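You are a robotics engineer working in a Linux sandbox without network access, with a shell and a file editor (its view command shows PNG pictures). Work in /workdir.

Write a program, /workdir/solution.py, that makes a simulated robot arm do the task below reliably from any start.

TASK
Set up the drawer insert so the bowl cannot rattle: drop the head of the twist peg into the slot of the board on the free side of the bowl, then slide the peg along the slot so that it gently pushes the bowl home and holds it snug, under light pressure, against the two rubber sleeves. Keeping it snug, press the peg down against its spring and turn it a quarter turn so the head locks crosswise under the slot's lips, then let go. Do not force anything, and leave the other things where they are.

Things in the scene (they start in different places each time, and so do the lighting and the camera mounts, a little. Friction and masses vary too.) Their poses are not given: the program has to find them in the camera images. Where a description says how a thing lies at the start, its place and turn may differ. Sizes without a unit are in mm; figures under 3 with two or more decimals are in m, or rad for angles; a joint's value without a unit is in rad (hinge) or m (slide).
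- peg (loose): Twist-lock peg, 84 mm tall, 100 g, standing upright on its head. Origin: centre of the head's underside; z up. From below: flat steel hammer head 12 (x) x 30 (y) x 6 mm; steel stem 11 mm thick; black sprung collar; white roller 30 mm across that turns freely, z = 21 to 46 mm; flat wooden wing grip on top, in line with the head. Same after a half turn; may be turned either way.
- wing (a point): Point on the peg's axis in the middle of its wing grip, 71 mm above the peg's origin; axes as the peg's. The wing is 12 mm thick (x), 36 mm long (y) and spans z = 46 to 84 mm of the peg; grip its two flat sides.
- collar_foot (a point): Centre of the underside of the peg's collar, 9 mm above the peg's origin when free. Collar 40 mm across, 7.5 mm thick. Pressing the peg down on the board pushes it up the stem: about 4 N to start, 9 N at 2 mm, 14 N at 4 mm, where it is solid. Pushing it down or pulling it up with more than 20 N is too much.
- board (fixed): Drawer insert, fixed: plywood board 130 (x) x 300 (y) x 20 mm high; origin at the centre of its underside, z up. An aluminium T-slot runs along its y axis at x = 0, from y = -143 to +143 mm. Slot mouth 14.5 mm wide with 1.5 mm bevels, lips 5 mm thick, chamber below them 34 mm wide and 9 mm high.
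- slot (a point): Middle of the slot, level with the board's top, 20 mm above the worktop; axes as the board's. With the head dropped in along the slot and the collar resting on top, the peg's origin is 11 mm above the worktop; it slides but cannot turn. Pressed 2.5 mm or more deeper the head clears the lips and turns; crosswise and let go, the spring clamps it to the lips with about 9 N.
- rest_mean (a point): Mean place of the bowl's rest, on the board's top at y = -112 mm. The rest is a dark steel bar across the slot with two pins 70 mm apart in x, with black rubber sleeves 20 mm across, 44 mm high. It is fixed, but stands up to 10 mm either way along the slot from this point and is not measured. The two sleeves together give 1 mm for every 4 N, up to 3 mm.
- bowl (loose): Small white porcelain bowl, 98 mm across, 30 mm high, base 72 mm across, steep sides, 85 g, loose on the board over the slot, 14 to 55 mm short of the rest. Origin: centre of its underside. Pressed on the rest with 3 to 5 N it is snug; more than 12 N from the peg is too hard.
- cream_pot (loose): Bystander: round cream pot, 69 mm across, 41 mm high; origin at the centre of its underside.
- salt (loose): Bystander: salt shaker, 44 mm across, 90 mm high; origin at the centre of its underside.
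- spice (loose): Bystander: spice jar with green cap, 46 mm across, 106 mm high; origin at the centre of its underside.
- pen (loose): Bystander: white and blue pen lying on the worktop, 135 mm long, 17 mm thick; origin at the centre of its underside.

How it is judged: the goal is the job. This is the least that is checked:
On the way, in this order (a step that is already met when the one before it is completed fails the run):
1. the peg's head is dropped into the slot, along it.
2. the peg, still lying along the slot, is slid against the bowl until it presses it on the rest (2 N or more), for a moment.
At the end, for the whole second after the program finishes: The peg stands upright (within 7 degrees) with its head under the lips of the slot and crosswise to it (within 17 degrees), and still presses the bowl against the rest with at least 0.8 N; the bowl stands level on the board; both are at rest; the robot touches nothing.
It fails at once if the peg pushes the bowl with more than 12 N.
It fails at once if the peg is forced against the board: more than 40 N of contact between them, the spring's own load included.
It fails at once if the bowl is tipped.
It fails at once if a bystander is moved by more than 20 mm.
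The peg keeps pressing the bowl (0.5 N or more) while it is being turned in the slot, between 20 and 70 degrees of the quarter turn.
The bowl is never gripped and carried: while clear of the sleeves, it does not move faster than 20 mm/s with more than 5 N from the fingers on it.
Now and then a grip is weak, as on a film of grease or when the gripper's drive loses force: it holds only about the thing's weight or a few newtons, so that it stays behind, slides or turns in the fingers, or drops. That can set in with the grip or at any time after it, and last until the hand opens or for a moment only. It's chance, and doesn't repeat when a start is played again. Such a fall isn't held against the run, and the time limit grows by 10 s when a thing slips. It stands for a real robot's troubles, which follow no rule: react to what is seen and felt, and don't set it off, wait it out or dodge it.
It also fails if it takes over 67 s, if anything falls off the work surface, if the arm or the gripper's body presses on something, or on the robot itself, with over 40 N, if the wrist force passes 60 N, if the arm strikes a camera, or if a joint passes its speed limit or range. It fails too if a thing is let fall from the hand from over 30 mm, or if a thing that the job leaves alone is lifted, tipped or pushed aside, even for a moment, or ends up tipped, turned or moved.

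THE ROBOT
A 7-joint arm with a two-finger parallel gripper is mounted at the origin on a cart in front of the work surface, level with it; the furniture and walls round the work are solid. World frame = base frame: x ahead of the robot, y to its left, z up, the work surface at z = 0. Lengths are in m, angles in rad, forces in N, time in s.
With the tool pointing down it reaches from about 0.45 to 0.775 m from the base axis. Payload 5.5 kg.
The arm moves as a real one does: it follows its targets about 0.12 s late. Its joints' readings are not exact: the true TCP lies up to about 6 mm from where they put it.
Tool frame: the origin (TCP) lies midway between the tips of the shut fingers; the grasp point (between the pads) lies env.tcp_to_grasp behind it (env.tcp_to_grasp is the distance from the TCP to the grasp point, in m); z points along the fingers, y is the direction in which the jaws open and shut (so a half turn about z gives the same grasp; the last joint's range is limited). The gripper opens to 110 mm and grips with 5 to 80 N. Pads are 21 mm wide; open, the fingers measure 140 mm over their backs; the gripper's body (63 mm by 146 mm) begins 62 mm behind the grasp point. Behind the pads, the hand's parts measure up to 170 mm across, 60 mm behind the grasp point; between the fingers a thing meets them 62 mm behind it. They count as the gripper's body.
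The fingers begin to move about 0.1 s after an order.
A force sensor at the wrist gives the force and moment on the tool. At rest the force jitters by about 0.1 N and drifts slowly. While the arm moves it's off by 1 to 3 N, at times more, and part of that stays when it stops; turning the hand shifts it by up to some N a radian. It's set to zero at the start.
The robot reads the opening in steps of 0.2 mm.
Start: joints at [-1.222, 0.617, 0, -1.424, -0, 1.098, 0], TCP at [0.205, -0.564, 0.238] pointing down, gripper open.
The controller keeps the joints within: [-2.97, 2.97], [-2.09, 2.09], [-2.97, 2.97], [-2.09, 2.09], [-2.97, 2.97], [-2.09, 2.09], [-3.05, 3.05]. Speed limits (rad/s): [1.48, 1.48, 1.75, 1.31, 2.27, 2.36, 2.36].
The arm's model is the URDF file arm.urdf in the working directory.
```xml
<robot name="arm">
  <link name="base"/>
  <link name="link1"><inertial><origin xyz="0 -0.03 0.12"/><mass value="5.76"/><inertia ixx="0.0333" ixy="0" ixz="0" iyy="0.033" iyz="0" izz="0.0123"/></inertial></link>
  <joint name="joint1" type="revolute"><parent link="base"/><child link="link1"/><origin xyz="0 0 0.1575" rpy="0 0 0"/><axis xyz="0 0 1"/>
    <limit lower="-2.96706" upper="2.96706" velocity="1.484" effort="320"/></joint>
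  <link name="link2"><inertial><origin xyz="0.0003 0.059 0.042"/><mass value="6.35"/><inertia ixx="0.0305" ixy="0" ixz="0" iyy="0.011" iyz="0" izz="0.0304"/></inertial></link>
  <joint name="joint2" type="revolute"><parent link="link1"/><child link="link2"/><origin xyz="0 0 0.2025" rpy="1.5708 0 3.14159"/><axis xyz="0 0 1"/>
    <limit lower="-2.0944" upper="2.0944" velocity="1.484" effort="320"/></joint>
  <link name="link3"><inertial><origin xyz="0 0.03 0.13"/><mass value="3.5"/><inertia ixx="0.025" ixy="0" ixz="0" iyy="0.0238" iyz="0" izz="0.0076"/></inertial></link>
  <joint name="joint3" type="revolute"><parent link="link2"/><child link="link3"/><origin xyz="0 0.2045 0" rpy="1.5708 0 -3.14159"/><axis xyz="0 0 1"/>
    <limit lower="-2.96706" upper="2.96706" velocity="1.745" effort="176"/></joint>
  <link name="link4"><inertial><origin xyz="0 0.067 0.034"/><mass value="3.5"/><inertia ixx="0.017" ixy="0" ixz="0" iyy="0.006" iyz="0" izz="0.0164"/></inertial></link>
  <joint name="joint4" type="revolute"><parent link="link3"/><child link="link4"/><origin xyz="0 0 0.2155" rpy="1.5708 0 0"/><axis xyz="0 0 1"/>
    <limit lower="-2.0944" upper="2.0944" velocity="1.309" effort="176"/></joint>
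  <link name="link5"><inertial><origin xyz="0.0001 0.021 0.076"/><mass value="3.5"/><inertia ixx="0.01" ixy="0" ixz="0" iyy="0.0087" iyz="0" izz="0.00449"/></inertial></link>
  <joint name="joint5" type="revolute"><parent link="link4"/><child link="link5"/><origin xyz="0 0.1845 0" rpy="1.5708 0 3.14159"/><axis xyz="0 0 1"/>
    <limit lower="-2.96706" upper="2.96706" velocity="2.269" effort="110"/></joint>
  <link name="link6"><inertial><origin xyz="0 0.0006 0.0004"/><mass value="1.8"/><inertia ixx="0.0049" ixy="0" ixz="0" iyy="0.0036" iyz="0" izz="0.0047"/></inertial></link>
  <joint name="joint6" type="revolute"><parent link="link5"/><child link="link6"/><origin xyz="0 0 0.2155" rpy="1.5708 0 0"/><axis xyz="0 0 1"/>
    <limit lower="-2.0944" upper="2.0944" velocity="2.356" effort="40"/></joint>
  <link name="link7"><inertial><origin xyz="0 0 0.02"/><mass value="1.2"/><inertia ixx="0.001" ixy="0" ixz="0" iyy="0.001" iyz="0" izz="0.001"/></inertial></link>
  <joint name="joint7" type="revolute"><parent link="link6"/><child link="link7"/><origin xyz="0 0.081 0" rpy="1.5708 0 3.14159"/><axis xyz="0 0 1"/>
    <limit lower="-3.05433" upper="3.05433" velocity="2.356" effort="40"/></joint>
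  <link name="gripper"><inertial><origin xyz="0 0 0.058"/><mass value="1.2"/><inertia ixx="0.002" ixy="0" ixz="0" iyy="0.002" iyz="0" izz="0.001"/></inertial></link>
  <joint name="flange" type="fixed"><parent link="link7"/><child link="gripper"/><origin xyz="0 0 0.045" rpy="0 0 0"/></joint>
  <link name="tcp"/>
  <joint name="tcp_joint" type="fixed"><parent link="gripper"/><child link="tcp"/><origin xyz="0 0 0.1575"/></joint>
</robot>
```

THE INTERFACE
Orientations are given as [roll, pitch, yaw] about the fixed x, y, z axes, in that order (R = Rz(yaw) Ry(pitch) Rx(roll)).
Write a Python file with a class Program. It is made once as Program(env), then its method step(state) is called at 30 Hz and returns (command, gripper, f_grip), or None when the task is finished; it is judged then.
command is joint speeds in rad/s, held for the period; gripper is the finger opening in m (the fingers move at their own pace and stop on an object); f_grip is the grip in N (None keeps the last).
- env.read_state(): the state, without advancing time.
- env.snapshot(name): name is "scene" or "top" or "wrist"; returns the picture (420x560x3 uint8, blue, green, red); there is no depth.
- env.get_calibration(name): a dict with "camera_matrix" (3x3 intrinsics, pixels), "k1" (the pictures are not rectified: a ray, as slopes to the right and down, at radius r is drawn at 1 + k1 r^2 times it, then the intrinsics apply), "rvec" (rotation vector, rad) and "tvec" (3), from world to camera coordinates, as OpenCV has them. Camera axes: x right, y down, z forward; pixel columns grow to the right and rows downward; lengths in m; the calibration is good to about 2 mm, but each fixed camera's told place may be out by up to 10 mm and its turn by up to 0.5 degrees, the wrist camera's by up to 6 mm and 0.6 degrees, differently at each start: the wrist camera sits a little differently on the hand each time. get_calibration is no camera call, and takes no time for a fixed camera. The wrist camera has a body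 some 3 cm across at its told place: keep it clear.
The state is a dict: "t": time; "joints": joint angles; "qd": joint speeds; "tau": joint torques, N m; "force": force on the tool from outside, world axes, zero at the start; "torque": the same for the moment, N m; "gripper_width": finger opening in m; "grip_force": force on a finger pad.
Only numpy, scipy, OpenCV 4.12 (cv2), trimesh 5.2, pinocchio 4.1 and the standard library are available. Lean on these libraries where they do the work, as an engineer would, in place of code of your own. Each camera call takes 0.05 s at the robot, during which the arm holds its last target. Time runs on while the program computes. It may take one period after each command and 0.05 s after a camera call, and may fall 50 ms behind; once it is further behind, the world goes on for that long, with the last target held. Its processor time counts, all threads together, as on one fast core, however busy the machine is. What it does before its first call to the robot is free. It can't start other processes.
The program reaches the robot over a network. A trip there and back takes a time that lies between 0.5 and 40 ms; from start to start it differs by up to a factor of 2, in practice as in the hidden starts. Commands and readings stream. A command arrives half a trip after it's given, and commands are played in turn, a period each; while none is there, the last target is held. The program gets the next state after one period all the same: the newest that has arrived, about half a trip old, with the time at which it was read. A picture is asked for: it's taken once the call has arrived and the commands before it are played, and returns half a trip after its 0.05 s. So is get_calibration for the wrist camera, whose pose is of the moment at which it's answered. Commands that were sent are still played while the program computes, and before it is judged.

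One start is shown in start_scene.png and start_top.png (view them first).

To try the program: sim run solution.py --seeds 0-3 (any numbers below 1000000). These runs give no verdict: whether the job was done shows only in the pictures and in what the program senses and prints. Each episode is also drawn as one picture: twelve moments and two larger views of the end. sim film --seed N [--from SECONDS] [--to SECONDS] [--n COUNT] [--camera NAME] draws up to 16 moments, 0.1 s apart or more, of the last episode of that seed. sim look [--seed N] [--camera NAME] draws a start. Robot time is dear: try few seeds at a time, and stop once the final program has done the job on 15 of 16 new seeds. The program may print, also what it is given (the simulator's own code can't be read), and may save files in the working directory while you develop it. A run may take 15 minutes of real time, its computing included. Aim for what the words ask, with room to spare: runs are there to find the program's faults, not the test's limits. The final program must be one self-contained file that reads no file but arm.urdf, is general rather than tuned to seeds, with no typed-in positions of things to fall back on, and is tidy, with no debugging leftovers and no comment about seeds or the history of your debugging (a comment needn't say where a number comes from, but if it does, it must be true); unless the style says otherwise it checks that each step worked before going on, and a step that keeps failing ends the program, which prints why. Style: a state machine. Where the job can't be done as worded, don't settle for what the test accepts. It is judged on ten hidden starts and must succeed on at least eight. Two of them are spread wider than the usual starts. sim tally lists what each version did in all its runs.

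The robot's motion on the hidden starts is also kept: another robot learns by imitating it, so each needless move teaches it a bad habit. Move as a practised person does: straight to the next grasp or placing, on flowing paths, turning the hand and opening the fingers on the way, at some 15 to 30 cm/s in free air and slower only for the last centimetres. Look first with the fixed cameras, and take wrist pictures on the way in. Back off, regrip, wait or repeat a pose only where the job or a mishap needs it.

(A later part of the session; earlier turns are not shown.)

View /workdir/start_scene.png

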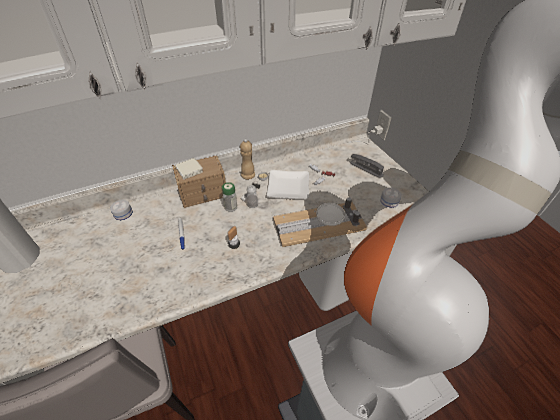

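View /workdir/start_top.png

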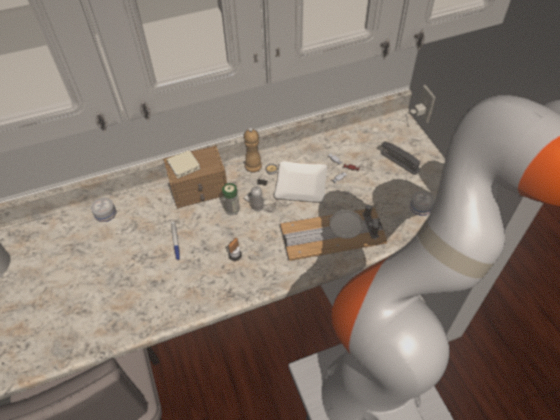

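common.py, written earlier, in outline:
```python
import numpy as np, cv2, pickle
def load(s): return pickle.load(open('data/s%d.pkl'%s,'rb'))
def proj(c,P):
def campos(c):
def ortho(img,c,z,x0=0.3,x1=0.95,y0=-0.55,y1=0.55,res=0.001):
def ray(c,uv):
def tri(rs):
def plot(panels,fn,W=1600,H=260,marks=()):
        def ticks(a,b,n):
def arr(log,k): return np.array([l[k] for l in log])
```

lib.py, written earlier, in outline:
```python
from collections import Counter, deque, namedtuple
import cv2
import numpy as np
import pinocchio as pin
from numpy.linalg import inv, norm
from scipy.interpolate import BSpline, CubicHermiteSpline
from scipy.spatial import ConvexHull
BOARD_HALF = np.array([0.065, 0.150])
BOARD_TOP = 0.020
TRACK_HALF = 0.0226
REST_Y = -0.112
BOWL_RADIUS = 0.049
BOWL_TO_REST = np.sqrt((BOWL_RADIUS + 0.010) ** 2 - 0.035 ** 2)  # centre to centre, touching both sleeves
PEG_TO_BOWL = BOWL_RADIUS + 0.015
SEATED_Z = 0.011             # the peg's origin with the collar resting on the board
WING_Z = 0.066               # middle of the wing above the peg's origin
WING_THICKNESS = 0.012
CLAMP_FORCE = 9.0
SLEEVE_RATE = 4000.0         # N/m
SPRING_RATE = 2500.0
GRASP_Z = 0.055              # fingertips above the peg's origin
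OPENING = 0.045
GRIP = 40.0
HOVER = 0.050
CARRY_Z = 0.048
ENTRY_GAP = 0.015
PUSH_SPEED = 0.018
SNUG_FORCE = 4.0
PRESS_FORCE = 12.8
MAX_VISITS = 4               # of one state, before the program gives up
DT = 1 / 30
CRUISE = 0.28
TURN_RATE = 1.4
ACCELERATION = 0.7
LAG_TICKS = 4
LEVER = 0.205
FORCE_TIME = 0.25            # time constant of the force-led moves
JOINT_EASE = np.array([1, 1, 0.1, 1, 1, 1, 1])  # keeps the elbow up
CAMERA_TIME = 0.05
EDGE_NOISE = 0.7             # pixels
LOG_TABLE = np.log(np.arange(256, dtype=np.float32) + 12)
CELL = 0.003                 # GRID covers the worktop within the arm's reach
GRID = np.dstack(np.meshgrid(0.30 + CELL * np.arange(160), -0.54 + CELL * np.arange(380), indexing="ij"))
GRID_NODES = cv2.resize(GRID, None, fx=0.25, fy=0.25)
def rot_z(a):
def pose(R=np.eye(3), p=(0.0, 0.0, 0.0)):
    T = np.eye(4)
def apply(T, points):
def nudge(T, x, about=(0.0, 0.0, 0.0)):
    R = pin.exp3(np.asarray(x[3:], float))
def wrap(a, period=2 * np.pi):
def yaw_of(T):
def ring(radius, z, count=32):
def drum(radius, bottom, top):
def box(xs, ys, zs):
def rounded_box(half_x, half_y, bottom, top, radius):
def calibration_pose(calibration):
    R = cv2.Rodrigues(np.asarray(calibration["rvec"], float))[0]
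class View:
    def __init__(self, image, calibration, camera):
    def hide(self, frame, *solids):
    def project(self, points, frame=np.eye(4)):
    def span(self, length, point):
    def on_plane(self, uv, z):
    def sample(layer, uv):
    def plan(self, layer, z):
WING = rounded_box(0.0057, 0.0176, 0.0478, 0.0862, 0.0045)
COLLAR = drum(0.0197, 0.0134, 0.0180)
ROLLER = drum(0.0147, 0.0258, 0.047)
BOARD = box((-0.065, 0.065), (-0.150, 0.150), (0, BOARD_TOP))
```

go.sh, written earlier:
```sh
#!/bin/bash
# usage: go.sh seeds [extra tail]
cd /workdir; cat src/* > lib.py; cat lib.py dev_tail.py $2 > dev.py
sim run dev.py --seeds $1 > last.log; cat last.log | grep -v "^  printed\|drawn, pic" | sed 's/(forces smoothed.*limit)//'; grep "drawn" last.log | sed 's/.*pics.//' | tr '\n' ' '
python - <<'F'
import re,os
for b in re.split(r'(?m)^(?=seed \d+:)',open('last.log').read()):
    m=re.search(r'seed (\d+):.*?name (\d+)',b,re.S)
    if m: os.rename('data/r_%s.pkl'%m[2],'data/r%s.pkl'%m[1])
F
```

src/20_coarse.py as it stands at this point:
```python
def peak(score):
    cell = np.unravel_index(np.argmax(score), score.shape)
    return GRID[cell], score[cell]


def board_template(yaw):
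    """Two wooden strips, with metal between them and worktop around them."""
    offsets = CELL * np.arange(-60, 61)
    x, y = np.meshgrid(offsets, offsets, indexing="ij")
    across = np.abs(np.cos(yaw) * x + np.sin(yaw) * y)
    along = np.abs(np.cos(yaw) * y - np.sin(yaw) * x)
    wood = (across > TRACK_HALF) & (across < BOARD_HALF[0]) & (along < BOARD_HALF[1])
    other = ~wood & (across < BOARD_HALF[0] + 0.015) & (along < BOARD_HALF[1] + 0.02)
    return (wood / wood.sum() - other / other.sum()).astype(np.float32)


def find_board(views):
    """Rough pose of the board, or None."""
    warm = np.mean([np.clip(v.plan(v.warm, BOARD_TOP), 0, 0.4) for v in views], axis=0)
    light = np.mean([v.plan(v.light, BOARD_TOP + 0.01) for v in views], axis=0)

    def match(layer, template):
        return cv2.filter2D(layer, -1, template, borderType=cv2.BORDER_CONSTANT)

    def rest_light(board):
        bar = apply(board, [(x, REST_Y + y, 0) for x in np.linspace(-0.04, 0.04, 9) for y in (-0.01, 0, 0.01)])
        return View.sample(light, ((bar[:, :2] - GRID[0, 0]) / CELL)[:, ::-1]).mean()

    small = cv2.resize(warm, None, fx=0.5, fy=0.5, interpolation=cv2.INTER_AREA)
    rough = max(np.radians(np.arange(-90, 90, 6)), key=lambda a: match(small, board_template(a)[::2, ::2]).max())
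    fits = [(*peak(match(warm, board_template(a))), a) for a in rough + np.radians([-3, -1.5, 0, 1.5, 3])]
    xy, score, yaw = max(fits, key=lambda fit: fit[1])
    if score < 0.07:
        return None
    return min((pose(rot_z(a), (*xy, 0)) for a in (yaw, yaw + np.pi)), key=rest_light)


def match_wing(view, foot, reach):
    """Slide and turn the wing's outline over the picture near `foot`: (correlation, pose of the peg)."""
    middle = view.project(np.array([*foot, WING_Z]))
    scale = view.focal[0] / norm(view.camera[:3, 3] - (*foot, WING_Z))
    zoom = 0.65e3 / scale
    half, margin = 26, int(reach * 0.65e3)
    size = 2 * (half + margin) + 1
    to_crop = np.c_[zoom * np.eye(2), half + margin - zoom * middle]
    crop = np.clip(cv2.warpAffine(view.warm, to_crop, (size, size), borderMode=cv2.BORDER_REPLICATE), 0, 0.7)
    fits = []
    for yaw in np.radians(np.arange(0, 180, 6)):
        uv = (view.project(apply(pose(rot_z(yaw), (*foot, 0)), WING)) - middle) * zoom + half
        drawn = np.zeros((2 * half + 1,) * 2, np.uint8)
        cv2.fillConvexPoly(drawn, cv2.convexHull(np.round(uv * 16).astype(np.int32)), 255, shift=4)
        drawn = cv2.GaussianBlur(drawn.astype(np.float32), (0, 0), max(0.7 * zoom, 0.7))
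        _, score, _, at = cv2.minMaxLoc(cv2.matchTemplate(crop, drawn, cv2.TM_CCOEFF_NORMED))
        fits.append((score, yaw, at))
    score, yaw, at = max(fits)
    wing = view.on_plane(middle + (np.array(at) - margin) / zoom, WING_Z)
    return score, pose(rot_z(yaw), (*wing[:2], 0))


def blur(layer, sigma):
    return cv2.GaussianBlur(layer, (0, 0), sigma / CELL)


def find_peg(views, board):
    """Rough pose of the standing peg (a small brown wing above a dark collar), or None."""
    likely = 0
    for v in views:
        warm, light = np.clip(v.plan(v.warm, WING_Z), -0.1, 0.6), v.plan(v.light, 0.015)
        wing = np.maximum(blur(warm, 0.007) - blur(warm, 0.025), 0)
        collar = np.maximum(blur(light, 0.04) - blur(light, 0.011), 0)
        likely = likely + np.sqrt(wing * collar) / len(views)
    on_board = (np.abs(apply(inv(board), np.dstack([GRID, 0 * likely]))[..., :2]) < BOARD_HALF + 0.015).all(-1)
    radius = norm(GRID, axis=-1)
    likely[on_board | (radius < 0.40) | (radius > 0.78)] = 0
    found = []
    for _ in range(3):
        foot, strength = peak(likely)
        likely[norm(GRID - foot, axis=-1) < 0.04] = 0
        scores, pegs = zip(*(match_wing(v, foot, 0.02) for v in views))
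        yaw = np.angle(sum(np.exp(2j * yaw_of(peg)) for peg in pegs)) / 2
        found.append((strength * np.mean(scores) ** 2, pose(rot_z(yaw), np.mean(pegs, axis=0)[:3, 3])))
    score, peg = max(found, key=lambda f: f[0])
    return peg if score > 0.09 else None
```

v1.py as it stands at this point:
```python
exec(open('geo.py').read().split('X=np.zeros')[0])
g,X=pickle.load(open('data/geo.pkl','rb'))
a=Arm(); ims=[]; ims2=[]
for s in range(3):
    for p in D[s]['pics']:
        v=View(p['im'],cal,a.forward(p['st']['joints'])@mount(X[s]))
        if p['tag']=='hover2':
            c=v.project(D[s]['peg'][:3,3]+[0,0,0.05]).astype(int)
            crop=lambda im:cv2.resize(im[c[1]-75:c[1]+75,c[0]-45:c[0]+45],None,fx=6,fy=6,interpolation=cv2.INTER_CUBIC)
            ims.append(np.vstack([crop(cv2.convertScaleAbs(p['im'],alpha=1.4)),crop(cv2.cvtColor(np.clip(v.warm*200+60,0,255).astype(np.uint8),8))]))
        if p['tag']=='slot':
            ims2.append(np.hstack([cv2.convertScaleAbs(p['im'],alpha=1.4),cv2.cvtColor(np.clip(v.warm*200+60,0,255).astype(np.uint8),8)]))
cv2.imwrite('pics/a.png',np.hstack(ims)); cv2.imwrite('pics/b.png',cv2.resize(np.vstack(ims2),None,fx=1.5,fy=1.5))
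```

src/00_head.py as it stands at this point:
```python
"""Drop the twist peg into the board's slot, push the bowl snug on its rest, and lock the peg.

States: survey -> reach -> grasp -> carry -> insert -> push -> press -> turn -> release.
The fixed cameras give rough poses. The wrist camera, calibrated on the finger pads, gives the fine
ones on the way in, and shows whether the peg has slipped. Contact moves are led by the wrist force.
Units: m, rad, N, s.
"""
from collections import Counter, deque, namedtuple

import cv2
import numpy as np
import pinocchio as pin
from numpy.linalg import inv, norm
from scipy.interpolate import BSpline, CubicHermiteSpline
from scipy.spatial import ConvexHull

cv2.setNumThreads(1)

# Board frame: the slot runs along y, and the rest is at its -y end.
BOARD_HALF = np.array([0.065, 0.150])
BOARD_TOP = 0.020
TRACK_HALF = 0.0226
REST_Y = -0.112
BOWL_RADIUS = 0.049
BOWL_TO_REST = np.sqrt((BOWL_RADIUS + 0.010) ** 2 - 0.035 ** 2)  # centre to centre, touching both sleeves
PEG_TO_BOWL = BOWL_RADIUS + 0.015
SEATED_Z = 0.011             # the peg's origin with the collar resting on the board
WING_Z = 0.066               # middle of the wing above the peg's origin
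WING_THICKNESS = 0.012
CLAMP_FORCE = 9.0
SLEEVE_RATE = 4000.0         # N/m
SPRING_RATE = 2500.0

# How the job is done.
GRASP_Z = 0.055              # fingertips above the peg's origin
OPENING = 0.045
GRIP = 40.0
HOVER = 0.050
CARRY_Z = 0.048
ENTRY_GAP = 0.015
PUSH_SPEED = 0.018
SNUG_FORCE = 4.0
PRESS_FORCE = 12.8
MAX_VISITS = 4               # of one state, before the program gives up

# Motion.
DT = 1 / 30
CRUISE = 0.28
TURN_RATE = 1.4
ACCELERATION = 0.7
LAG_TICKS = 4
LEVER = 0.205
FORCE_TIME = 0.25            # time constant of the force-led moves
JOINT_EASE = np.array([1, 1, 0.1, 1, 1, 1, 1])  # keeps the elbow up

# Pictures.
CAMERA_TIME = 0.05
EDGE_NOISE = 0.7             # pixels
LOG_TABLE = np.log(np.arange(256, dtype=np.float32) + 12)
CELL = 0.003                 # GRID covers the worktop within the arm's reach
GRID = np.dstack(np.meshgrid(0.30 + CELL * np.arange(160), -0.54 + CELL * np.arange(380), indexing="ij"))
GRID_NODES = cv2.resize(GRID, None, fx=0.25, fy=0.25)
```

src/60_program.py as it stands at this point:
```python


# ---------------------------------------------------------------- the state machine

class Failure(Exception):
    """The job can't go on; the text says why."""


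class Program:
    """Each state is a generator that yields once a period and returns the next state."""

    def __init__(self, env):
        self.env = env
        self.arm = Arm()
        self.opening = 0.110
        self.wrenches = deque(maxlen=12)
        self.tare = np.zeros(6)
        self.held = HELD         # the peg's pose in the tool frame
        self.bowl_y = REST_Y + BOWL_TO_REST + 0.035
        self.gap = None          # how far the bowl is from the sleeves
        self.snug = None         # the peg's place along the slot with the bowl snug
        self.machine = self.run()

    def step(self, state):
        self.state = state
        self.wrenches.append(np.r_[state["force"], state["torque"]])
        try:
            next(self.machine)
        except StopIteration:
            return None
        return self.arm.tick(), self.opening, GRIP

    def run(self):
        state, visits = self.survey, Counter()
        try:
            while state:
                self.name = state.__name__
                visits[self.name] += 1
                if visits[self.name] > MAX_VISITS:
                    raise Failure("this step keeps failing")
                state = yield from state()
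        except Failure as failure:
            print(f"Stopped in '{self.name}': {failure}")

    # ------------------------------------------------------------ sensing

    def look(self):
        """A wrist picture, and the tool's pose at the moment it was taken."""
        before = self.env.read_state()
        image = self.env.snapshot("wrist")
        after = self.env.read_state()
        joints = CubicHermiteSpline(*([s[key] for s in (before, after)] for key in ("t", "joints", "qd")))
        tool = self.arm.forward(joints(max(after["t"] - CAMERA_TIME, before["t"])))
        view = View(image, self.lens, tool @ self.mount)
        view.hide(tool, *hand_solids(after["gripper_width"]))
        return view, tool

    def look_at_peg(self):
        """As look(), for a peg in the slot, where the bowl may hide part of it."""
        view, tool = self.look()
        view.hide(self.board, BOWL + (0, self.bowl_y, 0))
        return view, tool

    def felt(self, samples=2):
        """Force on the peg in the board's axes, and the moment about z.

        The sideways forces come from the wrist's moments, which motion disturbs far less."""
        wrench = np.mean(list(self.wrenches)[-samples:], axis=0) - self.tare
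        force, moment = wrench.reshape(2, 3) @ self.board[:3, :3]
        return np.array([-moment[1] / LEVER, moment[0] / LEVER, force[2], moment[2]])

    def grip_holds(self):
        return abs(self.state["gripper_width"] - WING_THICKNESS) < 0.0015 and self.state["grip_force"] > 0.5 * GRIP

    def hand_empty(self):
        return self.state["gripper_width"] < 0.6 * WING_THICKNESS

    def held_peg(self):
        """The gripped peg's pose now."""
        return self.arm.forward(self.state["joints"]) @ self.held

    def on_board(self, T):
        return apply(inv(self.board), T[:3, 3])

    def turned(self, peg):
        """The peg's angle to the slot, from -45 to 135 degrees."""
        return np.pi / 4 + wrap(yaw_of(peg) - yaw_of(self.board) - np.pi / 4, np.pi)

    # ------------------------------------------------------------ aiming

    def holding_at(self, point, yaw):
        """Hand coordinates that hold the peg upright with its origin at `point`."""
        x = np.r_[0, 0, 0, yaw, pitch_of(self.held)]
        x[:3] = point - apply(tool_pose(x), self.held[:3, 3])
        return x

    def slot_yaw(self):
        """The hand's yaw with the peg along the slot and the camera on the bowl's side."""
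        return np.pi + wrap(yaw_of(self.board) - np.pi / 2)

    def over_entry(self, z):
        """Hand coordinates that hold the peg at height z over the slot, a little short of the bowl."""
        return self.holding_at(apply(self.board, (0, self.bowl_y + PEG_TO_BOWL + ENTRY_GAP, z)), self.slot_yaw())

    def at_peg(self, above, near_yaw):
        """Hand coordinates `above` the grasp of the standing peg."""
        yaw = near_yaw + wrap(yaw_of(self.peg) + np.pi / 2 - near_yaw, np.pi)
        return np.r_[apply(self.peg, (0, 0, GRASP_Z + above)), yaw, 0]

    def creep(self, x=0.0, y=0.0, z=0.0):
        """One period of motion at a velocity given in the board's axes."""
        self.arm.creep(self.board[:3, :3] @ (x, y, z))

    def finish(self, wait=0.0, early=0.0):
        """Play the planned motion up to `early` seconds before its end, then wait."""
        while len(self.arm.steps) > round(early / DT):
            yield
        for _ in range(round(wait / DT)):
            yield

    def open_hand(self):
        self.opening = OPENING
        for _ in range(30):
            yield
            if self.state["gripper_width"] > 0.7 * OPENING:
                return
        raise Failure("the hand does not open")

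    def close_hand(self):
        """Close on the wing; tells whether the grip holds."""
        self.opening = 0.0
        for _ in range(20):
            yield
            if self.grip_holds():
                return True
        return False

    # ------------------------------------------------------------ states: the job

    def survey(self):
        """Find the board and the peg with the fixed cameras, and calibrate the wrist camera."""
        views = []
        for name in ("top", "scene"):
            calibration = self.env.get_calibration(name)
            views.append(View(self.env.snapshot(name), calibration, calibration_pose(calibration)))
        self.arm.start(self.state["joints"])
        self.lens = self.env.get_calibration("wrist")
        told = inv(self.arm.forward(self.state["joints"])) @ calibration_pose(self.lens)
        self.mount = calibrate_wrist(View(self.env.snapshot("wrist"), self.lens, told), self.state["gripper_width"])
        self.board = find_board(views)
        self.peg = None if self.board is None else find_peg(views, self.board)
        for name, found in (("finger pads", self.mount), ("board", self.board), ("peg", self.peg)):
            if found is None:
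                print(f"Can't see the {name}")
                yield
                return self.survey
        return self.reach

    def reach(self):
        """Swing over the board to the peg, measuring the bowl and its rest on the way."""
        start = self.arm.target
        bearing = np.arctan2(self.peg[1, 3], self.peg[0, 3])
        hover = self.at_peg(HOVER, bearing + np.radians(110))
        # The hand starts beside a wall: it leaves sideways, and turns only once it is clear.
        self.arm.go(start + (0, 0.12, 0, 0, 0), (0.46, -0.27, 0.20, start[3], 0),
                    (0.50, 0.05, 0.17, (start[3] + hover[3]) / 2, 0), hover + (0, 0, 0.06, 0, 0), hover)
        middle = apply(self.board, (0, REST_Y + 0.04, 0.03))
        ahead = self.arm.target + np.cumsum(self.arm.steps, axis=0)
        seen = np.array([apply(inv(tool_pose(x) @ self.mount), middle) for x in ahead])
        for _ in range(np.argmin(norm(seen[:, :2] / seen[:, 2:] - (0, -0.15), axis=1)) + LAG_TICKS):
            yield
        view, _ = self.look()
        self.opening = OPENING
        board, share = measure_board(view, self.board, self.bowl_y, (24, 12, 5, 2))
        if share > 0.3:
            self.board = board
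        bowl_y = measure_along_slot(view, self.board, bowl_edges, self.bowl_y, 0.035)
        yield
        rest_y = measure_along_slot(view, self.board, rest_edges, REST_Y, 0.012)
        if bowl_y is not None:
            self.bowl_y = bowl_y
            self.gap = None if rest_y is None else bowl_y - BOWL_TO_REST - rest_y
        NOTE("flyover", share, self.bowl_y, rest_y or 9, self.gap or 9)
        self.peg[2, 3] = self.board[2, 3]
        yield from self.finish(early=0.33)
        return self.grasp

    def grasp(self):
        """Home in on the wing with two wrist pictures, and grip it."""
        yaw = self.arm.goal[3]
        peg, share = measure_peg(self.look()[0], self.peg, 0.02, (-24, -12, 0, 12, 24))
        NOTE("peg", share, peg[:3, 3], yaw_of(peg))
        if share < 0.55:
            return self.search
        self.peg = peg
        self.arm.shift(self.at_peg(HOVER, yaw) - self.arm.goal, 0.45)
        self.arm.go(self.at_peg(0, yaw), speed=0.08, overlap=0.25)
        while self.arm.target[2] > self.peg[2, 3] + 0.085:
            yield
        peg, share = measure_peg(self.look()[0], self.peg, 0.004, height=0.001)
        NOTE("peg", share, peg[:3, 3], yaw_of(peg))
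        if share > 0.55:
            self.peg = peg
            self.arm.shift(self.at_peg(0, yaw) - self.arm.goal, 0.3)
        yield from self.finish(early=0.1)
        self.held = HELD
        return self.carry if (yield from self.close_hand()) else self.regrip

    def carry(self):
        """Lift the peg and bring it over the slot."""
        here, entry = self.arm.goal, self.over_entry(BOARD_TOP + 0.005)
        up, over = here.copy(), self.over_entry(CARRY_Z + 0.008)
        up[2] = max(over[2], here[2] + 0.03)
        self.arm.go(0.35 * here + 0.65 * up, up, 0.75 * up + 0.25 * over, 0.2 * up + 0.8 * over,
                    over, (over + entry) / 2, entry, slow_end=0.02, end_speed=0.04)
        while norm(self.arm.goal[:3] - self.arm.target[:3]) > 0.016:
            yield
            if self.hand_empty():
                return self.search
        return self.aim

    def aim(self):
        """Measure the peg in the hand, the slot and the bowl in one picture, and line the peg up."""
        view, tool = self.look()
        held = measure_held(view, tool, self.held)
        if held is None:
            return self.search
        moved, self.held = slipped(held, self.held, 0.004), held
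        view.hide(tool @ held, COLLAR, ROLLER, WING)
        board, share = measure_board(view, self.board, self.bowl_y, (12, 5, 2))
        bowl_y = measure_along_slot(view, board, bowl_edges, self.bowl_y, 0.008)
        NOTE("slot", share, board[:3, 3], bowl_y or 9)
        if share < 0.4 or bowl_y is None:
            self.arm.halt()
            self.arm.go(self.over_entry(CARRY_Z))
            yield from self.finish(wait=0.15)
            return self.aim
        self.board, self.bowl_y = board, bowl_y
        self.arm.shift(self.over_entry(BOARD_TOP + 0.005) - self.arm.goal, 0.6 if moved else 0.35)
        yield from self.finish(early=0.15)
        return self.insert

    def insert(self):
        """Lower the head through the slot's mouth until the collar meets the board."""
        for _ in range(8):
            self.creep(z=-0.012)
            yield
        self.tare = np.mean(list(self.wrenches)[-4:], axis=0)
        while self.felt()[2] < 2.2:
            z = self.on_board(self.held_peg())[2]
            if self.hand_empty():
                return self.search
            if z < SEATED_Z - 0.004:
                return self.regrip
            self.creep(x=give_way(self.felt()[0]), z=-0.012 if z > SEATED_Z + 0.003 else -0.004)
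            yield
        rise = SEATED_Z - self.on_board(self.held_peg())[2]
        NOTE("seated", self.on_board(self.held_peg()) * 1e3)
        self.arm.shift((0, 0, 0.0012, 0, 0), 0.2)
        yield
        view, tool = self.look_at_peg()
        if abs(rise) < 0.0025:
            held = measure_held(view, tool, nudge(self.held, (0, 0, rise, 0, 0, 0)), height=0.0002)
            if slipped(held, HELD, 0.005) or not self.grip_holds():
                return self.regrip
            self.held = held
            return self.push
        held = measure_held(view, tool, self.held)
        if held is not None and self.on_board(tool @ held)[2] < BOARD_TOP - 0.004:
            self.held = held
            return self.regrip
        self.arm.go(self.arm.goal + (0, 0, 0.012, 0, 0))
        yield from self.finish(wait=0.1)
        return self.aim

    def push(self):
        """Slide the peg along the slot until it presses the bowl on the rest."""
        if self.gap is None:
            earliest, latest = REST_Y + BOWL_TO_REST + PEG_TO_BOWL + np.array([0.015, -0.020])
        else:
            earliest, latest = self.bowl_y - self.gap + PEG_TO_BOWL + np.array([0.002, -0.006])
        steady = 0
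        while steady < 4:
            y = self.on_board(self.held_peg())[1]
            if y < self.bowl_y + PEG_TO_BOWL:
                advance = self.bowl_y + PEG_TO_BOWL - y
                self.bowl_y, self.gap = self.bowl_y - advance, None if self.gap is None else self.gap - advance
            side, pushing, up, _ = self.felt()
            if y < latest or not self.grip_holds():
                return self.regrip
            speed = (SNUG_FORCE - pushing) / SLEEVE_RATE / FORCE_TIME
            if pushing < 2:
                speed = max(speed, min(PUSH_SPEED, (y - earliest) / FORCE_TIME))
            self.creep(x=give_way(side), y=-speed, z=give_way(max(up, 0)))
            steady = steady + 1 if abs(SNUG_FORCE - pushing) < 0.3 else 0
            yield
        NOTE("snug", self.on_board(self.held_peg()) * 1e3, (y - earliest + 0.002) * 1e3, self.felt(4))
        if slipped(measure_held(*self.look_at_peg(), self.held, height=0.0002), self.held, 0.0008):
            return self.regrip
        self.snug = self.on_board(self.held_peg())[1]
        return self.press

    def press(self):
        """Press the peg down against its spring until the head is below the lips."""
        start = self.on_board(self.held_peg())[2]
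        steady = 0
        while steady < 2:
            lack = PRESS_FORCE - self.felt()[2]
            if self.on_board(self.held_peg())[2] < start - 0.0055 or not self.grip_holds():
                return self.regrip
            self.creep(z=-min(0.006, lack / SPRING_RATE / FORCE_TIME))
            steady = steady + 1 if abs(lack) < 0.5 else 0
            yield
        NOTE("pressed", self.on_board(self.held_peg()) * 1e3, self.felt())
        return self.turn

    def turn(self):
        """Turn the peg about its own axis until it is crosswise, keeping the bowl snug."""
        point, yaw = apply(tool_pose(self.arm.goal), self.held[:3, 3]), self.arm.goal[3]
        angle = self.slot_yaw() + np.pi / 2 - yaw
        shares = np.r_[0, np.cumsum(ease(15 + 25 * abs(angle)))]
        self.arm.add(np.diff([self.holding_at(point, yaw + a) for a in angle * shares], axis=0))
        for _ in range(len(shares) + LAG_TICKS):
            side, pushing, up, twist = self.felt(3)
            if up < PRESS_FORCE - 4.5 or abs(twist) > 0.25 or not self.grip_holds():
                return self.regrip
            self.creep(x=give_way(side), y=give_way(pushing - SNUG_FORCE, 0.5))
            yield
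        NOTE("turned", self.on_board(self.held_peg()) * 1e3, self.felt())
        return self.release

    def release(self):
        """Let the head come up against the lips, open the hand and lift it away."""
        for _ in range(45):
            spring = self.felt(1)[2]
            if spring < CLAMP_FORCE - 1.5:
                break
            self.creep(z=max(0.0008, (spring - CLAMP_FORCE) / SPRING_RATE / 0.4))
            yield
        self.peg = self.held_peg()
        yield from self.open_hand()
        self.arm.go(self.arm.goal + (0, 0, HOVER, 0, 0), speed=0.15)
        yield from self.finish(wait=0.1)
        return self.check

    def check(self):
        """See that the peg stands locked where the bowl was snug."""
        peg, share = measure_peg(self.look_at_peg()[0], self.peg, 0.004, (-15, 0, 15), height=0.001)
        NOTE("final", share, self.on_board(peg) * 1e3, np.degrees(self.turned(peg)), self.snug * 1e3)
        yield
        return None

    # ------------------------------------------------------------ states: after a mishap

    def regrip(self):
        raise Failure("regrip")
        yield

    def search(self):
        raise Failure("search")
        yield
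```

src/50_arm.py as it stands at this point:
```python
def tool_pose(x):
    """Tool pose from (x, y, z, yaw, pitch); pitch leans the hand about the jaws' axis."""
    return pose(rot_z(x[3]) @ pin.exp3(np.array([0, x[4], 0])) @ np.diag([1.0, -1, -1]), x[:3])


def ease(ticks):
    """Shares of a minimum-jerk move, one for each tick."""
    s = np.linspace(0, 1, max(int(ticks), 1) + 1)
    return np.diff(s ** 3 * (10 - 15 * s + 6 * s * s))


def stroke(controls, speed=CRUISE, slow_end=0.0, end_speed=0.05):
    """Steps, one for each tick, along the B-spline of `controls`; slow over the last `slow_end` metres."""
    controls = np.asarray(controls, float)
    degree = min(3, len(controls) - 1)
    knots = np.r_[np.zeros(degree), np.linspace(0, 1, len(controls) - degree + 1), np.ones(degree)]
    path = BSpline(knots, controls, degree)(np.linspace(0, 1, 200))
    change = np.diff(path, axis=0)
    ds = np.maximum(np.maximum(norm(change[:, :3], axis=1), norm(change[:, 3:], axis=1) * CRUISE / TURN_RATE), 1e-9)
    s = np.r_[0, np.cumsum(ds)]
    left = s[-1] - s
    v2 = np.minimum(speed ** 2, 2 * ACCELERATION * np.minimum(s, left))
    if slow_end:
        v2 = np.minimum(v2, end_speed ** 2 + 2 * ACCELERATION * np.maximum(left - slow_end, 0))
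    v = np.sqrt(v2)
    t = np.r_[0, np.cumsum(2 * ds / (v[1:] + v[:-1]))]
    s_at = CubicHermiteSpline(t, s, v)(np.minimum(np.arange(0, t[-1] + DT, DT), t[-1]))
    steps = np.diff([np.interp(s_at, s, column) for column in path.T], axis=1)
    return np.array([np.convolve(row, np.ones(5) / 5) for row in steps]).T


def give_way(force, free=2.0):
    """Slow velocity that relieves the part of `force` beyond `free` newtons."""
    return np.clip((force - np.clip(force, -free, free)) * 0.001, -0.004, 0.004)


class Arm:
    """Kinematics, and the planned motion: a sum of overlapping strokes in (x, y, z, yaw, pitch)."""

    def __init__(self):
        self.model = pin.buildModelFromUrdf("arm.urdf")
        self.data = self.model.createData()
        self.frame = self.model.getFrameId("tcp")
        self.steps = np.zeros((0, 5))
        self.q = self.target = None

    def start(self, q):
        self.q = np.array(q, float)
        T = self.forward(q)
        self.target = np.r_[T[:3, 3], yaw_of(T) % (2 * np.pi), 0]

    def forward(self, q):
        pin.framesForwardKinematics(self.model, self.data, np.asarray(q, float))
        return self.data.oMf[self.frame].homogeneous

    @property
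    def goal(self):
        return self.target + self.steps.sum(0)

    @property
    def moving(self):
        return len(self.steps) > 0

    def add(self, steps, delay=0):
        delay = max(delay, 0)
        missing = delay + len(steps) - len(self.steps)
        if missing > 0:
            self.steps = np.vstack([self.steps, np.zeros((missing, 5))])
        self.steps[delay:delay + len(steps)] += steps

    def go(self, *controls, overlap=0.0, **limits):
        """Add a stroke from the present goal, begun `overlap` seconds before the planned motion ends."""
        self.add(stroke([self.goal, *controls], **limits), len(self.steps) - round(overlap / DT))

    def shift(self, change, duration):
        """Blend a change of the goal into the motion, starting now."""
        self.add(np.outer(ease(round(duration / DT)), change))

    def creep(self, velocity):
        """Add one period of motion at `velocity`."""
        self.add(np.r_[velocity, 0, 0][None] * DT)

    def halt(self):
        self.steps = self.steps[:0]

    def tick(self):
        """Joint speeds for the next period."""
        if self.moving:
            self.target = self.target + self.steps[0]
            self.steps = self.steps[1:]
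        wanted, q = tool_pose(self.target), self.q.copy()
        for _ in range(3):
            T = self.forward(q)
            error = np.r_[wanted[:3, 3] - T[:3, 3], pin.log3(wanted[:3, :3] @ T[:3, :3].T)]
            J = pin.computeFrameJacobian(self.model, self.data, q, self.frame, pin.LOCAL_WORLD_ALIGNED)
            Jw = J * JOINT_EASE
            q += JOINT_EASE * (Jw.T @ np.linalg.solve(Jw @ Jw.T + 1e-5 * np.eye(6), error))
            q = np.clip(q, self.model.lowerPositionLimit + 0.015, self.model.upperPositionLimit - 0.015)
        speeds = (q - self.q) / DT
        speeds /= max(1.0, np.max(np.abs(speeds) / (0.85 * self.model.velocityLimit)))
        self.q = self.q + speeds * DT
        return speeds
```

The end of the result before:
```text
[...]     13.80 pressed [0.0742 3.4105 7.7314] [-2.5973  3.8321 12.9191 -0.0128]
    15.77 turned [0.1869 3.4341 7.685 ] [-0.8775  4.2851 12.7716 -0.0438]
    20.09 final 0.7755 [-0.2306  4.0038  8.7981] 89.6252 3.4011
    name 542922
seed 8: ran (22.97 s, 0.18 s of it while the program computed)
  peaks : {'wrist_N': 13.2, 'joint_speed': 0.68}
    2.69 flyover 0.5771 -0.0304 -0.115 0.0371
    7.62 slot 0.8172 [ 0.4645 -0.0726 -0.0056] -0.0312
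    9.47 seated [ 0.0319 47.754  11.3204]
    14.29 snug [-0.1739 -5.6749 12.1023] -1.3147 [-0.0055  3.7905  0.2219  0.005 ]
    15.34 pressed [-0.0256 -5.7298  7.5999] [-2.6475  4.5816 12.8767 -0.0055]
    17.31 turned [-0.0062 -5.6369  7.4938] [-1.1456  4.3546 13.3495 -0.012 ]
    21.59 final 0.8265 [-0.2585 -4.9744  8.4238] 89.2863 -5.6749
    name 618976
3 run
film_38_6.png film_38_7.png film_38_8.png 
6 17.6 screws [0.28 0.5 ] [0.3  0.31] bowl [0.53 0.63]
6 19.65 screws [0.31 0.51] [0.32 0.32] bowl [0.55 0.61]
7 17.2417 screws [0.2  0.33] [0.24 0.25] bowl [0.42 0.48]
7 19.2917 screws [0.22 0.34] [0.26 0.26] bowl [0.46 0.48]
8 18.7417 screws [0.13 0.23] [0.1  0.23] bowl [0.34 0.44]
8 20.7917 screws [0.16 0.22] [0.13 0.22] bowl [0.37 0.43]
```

```bash
cd /workdir; cat >> src/20_coarse.py <<'E'


def find_tall_things(views, board, peg):
    """Cells of GRID where something like the shaker or the jar stands: darker than the worktop all the way up."""
    darkness = []
    for v in views:
        layers = [v.plan(v.light, z) for z in (0.01, 0.035, 0.06)]
        around = cv2.morphologyEx(blur(layers[0], 0.005), cv2.MORPH_CLOSE, np.ones((25, 25), np.uint8))
        darkness += [around - blur(layer, 0.006) for layer in layers]
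    tall = np.min(darkness, axis=0)
    DBG(tall)
    return GRID[(tall > 0.25) & ~on_the_board(board) & (norm(GRID - peg[:2, 3], axis=-1) > 0.04)]
E
python - <<'E'
s=open('src/20_coarse.py').read()
s=s.replace('''    on_board = (np.abs(apply(inv(board), np.dstack([GRID, 0 * likely]))[..., :2]) < BOARD_HALF + 0.015).all(-1)
''','').replace("likely[on_board |","likely[over_board(board, GRID, 0.015) |").replace("~on_the_board(board)","~over_board(board, GRID, 0.015)")
s=s.replace('''def find_peg(''','''def over_board(board, xy, margin=0.0):
    return (np.abs((xy - board[:2, 3]) @ board[:2, :2]) < BOARD_HALF + margin).all(-1)


def find_peg(''').replace("np.mean(scores) ** 2","np.mean(scores) ** 4").replace("score > 0.09","score > 0.065")
open('src/20_coarse.py','w').write(s)
E
cat src/* > lib.py; python - <<'E'
from common import *
import lib,time
from lib import *
ims=[]; lib.DBG=lambda t:0
for s in range(20):
    d=load(s)
    vs=[View(d[n],d[n+'_c'],calibration_pose(d[n+'_c'])) for n in('top','scene')]
    b=find_board(vs); p=find_peg(vs,b); t=time.process_time(); T=find_tall_things(vs,b,p); t=time.process_time()-t
    o=np.dstack([vs[0].plan(vs[0].image[...,k].astype(np.float32),0) for k in range(3)]).astype(np.uint8)
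    c=np.round((T-GRID[0,0])/CELL).astype(int); o[c[:,0],c[:,1]]=(0,0,255); ims.append(o[::-1,::-1])
print(t); cv2.imwrite('pics/a.png',np.vstack([np.hstack(ims[i:i+4]) for i in range(0,20,4)]))
E
```

View /workdir/pics/a.png

```text
0.00768762000000045
```

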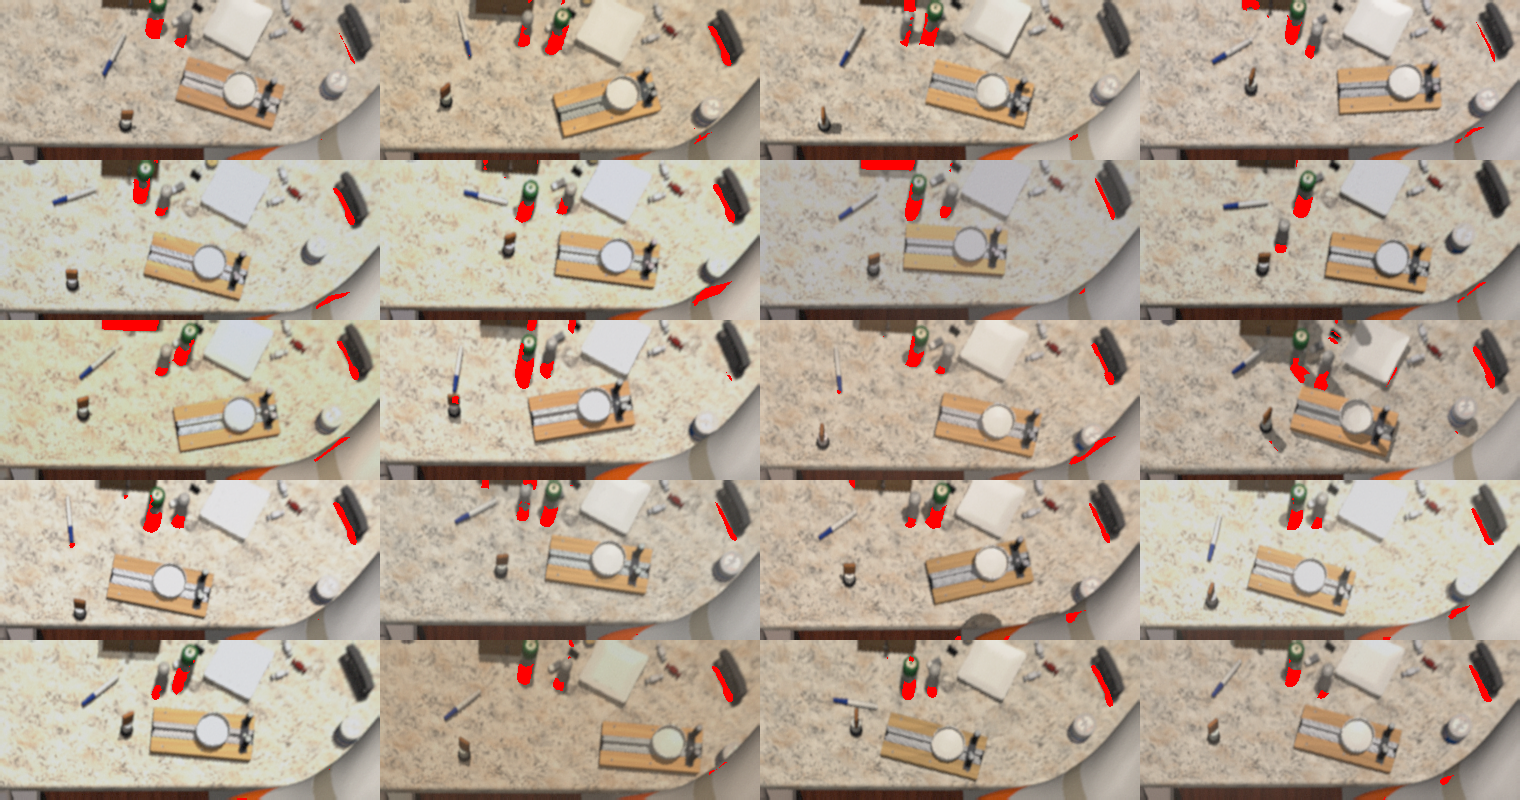

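```bash
cd /workdir; sed -i '/DBG(tall)/d' src/20_coarse.py; python - <<'E'
s=open('src/00_head.py').read()
s=s.replace("GRIP = 40.0","LIGHT_GRIP = 14.0\nFIRM_GRIP = 40.0").replace("SNUG_FORCE = 4.0","SNUG_FORCE = 4.5").replace("LEVER = 0.205","LEVER = 0.21").replace("WING_THICKNESS =","LOCKED_Z = 0.009\nPEG_WEIGHT = 1.0\nWING_THICKNESS =").replace("ENTRY_GAP =","HIGH_CARRY_Z = 0.120\nENTRY_GAP =").replace("MAX_VISITS = 4","MAX_VISITS = 5")
open('src/00_head.py','w').write(s)
s=open('src/60_program.py').read()
s=s.replace("self.opening = 0.110\n","self.opening, self.grip = 0.110, LIGHT_GRIP\n").replace("self.opening, GRIP","self.opening, self.grip").replace("0.5 * GRIP","0.6 * LIGHT_GRIP")
s=s.replace('''        self.opening = 0.0
        for _ in range(20):''','''        self.opening, self.grip = 0.0, grip
        for _ in range(20):''').replace("def close_hand(self):","def close_hand(self, grip):").replace("(yield from self.close_hand())","(yield from self.close_hand(LIGHT_GRIP))")
s=s.replace('''                return self.survey
        return self.reach''','''                return self.survey
        self.tall = find_tall_things(views, self.board, self.peg)
        return self.reach''')
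s=s.replace('''        up, over = here.copy(), self.over_entry(CARRY_Z + 0.008)
        up[2] = max(over[2], here[2] + 0.03)
        self.arm.go(0.35 * here + 0.65 * up, up, 0.75 * up + 0.25 * over, 0.2 * up + 0.8 * over,
                    over, (over + entry) / 2, entry, slow_end=0.02, end_speed=0.04)
''','''        up, over = here.copy(), self.over_entry(HIGH_CARRY_Z if in_the_way(self.tall, here[:2], entry[:2]) else CARRY_Z)
        up[2] = max(over[2], here[2] + 0.04)
        self.arm.go(0.3 * here + 0.7 * up, up, 0.8 * up + 0.2 * over, 0.2 * up + 0.8 * over,
                    over, 0.7 * over + 0.3 * entry, entry, slow_end=0.02, end_speed=0.04)
''')
s=s.replace('''        self.arm.shift(self.over_entry(BOARD_TOP + 0.005) - self.arm.goal, 0.6 if moved else 0.35)
''','''        if moved:
            self.arm.brake()
            self.arm.go(self.over_entry(BOARD_TOP + 0.005), speed=0.1, overlap=0.2)
        else:
            self.arm.shift(self.over_entry(BOARD_TOP + 0.005) - self.arm.goal, 0.35)
''').replace('''            self.arm.halt()
            self.arm.go(self.over_entry(CARRY_Z))''','''            self.arm.brake()
            self.arm.go(self.over_entry(CARRY_Z))''')
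s=s.replace('''            self.held = held
            return self.push''','''            self.held, self.grip = held, FIRM_GRIP
            return self.push''')
a=s.index("    def press(self)"); b=s.index("    def turn(self)")
s=s[:a]+'''    def press(self):
        """Press the peg down against its spring, at its snug place, until the head is below the lips."""
        steady = 0
        for _ in range(90):
            x, y, z = self.on_board(self.held_peg())
            lack = PRESS_FORCE - self.felt()[2]
            if z < SEATED_Z - 0.0043 or not self.grip_holds():
                break
            off = np.array([x, y - self.snug])
            self.creep(*give_way(-4000 * off, 0.8), -min(0.006, lack / SPRING_RATE / FORCE_TIME))
            steady = steady + 1 if abs(lack) < 0.5 and norm(off) < 0.0004 else 0
            yield
            if steady == 2:
                NOTE("pressed", self.on_board(self.held_peg()) * 1e3, self.felt())
                return self.turn
        return self.regrip

'''+s[b:]
a=s.index("    def release(self)")
s=s[:a]+'''    def release(self):
        """Let go, lift the hand away, and see that the peg stands locked where the bowl was snug."""
        yield from self.let_go()
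        self.arm.go(self.arm.goal + (0, 0, HOVER, 0, 0), speed=0.15)
        yield from self.finish()
        peg, share = measure_peg(self.look_at_peg()[0], self.peg, 0.004, (-15, 0, 15), height=0.001)
        NOTE("final", share, self.on_board(peg) * 1e3, np.degrees(self.turned(peg)), (self.on_board(peg)[1] - self.snug) * 1e3)
        if share < 0.5:
            return self.search
        if abs(self.turned(peg) - np.pi / 2) < np.radians(8) and self.on_board(peg)[1] < self.snug + 0.0016:
            return None
        self.peg = peg
        return self.grasp

    # ------------------------------------------------------------ states: after a mishap

    def regrip(self):
        """The grip is weak, or the peg has moved in it: let the peg stand and take it afresh."""
        self.arm.brake(0.07)
        yield from self.let_go()
        yield from self.finish(wait=0.2)
        peg, share = measure_peg(self.look_at_peg()[0], self.peg, 0.012, (-12, 0, 12))
        NOTE("regrip", share, self.on_board(peg) * 1e3, np.degrees(self.turned(peg)))
        if share < 0.55:
            return self.search
        self.peg = peg
        self.arm.go(self.at_peg(0, self.arm.goal[3]), speed=0.05)
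        yield from self.finish(wait=0.1)
        return (yield from self.take())

    def resume(self):
        """Go on from a fresh grip on the peg as it stands in the slot."""
        if abs(self.turned(self.peg)) < np.radians(4.5):
            z = SEATED_Z
        else:
            z = LOCKED_Z
        view, tool = self.look_at_peg()
        rise = z - self.on_board(tool @ HELD)[2]
        held = measure_held(view, tool, nudge(HELD, (0, 0, rise, 0, 0, 0)), height=0.0003)
        if slipped(held, HELD, 0.005):
            return self.regrip
        self.held = held
        if z == LOCKED_Z and self.snug is not None:
            return self.press
        y = self.on_board(tool @ held)[1]
        self.arm.go(self.holding_at(apply(self.board, (0, y, SEATED_Z + 0.0012)), self.slot_yaw()))
        yield from self.finish()
        return self.push

    def search(self):
        """The peg is not where it should be: look for it from above."""
        lost = self.arm.forward(self.state["joints"])[:3, 3]
        self.arm.brake()
        self.opening = OPENING
        yield from self.finish(wait=0.3)
        here = self.arm.goal
        above = np.r_[lost[:2] + 0.045 * np.array([np.cos(here[3]), np.sin(here[3])]), 0.16, here[3], 0]
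        self.arm.go(np.r_[here[:2], 0.15, here[3], 0], above)
        yield from self.finish(early=0.3)
        self.opening = 0.110
        yield from self.finish(wait=0.4)
        self.look()
        raise Failure("search")
'''
s=s.replace('''        yield from self.finish(early=0.1)
        self.held = HELD
        return self.carry if (yield from self.close_hand(LIGHT_GRIP)) else self.regrip
''','''        yield from self.finish(early=0.1)
        return (yield from self.take())
''')
a=s.index("    def open_hand(self)"); b=s.index("    # ------------------------------------------------------------ states: the job")
s=s[:a]+'''    def take(self):
        """Close on the wing of the standing peg; returns the state to go on with."""
        x, _, z = self.on_board(self.peg)
        in_slot = over_board(self.board, self.peg[:2, 3]) and abs(x) < 0.004 and z < BOARD_TOP - 0.005
        self.opening, self.grip, self.held = 0.0, FIRM_GRIP if in_slot else LIGHT_GRIP, HELD
        for tick in range(20):
            yield
            if tick == 2:
                self.tare = np.mean(list(self.wrenches)[-3:], axis=0) - (0, 0, PEG_WEIGHT, 0, 0, 0)
            if self.grip_holds():
                return self.resume if in_slot else self.carry
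        return self.regrip

    def let_go(self):
        """Ease off the spring until the head meets the lips, if it is pressed, and open the hand."""
        for _ in range(45):
            spring = self.felt(1)[2]
            if spring < CLAMP_FORCE - 1.5:
                break
            self.creep(z=max(0.0009, (spring - CLAMP_FORCE) / SPRING_RATE / 0.33))
            yield
        peg = self.held_peg()
        self.peg = pose(rot_z(yaw_of(peg)), peg[:3, 3])
        self.opening = OPENING
        for _ in range(30):
            yield
            if self.state["gripper_width"] > 0.7 * OPENING:
                return
        raise Failure("the hand does not open")

'''+s[b:]
open('src/60_program.py','w').write(s)
s=open('src/50_arm.py').read()
s=s.replace('''    def halt(self):
        self.steps = self.steps[:0]
''','''    def brake(self, duration=0.25):
        """Drop the plan and come to rest."""
        self.steps = self.steps[:1] * np.linspace(1, 0, round(duration / DT) + 2)[1:-1, None] if self.moving else self.steps
''')
open('src/50_arm.py','w').write(s)
s=open('src/20_coarse.py').read()
s+='''

def in_the_way(cells, a, b):
    """Whether tall things stand close to the straight line from a to b."""
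    along = (b - a) / norm(b - a)
    ahead, aside = (cells - a) @ along, (cells - a) @ (-along[1], along[0])
    return np.sum((ahead > 0.02) & (ahead < norm(b - a)) & (np.abs(aside) < 0.045)) > 5
'''
open('src/20_coarse.py','w').write(s)
E
sed -i 's/CARRY_Z = 0.048/CARRY_Z = 0.055/' src/00_head.py
cat > inj_tail.py <<'E'
# fault injection: PLAN[key] = (state, delay, duration or None until the hand opens, opening)
import json
_Q=Program
class Program(_Q):
    def step(s,st):
        r=_Q.step(s,st)
        if r is None: return r
        if not hasattr(s,'inj'):
            key='%06d'%(abs(s.env.get_calibration('top')['rvec'][0])*1e9%1e6); s.inj=PLAN.get(SEEDS.get(key)); s.t0=None; s.over=False
        if s.inj and not s.over:
            name,delay,dur,w=s.inj
            if s.t0 is None and s.name==name: s.t0=st['t']
            if s.t0 is not None and st['t']>=s.t0+delay:
                if r[1]>0.02 or (dur and st['t']>s.t0+delay+dur): s.over=True
                else: return r[0],(w if w>0.005 else r[1]),(r[2] if w>0.005 else 5.0)
        return r
E
python - <<'E'
import re
t=open('probe.log').read()
open('seeds_tail.py','w').write('SEEDS=%r\n'%{n:int(s) for s,n in re.findall(r'seed (\d+):.*?start_(\d+)',t,re.S)})
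E
cat > inj.sh <<'E'
#!/bin/bash
cd /workdir; (cat seeds_tail.py; echo "PLAN=$2"; cat inj_tail.py) > tmp_tail.py; ./go.sh $1 tmp_tail.py
E
chmod +x inj.sh; ./inj.sh 9-12 "{9:('carry',0.7,0.25,0.0135),10:('carry',1.0,0.25,0.0135),11:('turn',0.8,None,0.0123),12:('push',2.0,None,0.0123)}" | grep -v "along"
```

```text
seed 9: ran (10.18 s, 0.19 s of it while the program computed)
  peaks : {'wrist_N': 4.06, 'joint_speed': 0.49}
    0.00 -> reach
    2.97 flyover 0.5816 -0.0307 -0.1045 0.0263
    4.37 peg 0.8953 [ 0.4872  0.3702 -0.0064] -0.0723
    4.37 -> grasp
    5.02 peg 0.9115 [ 0.4871  0.3692 -0.0052] -0.074
    5.70 -> carry
    6.83 -> search
    Stopped in 'search': search
    name 285303
seed 10: ran (10.62 s, 0.19 s of it while the program computed)
  peaks : {'wrist_N': 4.13, 'joint_speed': 0.49}
    0.00 -> reach
    2.60 flyover 0.5663 -0.0201 -0.1187 0.0511
    4.50 peg 1.0 [ 0.4084  0.4036 -0.0061] 1.4962
    4.50 -> grasp
    5.15 peg 0.8991 [ 0.4086  0.4033 -0.0054] 1.5039
    5.83 -> carry
    7.27 -> search
    Stopped in 'search': search
    name 039135
seed 11: ran (21.43 s, 0.18 s of it while the program computed)
  peaks : {'wrist_N': 13.31, 'joint_speed': 0.68}
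    0.00 -> reach
    2.86 flyover 0.5131 -0.0287 -0.1043 0.0282
    3.83 peg 0.6951 [ 0.4645  0.2208 -0.0108] 0.8317
    3.83 -> grasp
    4.47 peg 0.9821 [ 0.4656  0.2177 -0.0083] 0.8807
    5.16 -> carry
    6.69   held 0.9865 [-0.4269 -0.1625 53.3055] 0.0
    6.69 slot 0.8021 [ 0.4791 -0.0146 -0.0058] -0.0284
    6.69 -> aim
    7.11 -> insert
    8.81 seated [ 0.0751 50.6004 10.4176]
    8.84   held 0.9863 [-0.6177 -0.134  52.6761] -0.0
    8.84 -> push
    13.09 snug [ 0.1476  5.3642 12.2472] -1.9871 [0.0203 4.2874 0.5671 0.0098]
    13.09   held 0.9459 [-0.5758 -0.1011 52.6467] -0.0
    13.09 -> press
    14.07 pressed [0.1941 5.4294 8.037 ] [-2.0834  3.6932 12.7713  0.0062]
    14.07 -> turn
    15.04 -> regrip
    15.44 regrip 0.7379 [-0.7737  6.6217  7.4231] 48.6548
    16.43   held 0.8367 [-0.5704 -0.0917 53.4786] -0.0
    16.43 -> press
    17.08 pressed [0.0158 5.6823 7.4635] [-1.2322  5.2528 13.239   0.0019]
    17.08 -> turn
    18.35 turned [0.0718 5.5995 7.5061] [-0.6879  4.2374 12.6171 -0.0246]
    18.35 -> release
    20.08 final 0.79 [-0.258   6.3041  8.7296] 90.093 0.9399
    name 640519
seed 12: ran (21.87 s, 0.19 s of it while the program computed)
  peaks : {'wrist_N': 12.88, 'joint_speed': 0.68}
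    0.00 -> reach
    3.43 flyover 0.565 -0.0225 -0.1167 0.0467
    4.33 peg 0.9886 [ 0.3725  0.3507 -0.0051] -0.1939
    4.33 -> grasp
    4.98 peg 0.9913 [ 0.3722  0.3502 -0.0048] -0.1976
    5.67 -> carry
    7.10   held 1.0 [-0.1626 -0.0122 55.2108] 0.0
    7.10 slot 0.8372 [ 0.4526  0.1139 -0.0056] -0.0238
    7.10 -> aim
    7.52 -> insert
    8.88 seated [ 0.0464 55.1952 11.7475]
    8.92   held 0.987 [ 0.0849 -0.0582 55.9268] -0.0
    8.92 -> push
    11.10 -> regrip
    11.50 regrip 0.9677 [ 0.1047 19.2299 12.0661] -0.1153
    12.15   held 0.9487 [ 0.3897 -0.0954 56.0252] 0.0
    12.15 -> resume
    12.43 -> push
    15.93 snug [ 0.0593 -8.9221 12.2313] -2.3515 [-0.2076  4.3699  0.1107 -0.002 ]
    15.93   held 0.9744 [ 0.4135 -0.0916 56.0043] 0.0
    15.93 -> press
    16.95 pressed [ 0.1926 -8.891   7.8602] [-2.3513  3.1215 12.728  -0.0045]
    16.95 -> turn
    18.92 turned [ 0.2947 -8.8324  7.7816] [-1.2687  4.9109 13.0154 -0.0208]
    18.92 -> release
    20.52 final 0.8922 [-0.2286 -7.9857  8.5215] 89.8723 0.9364
    name 484972
4 run
film_42_9.png film_42_10.png film_42_11.png film_42_12.png
```

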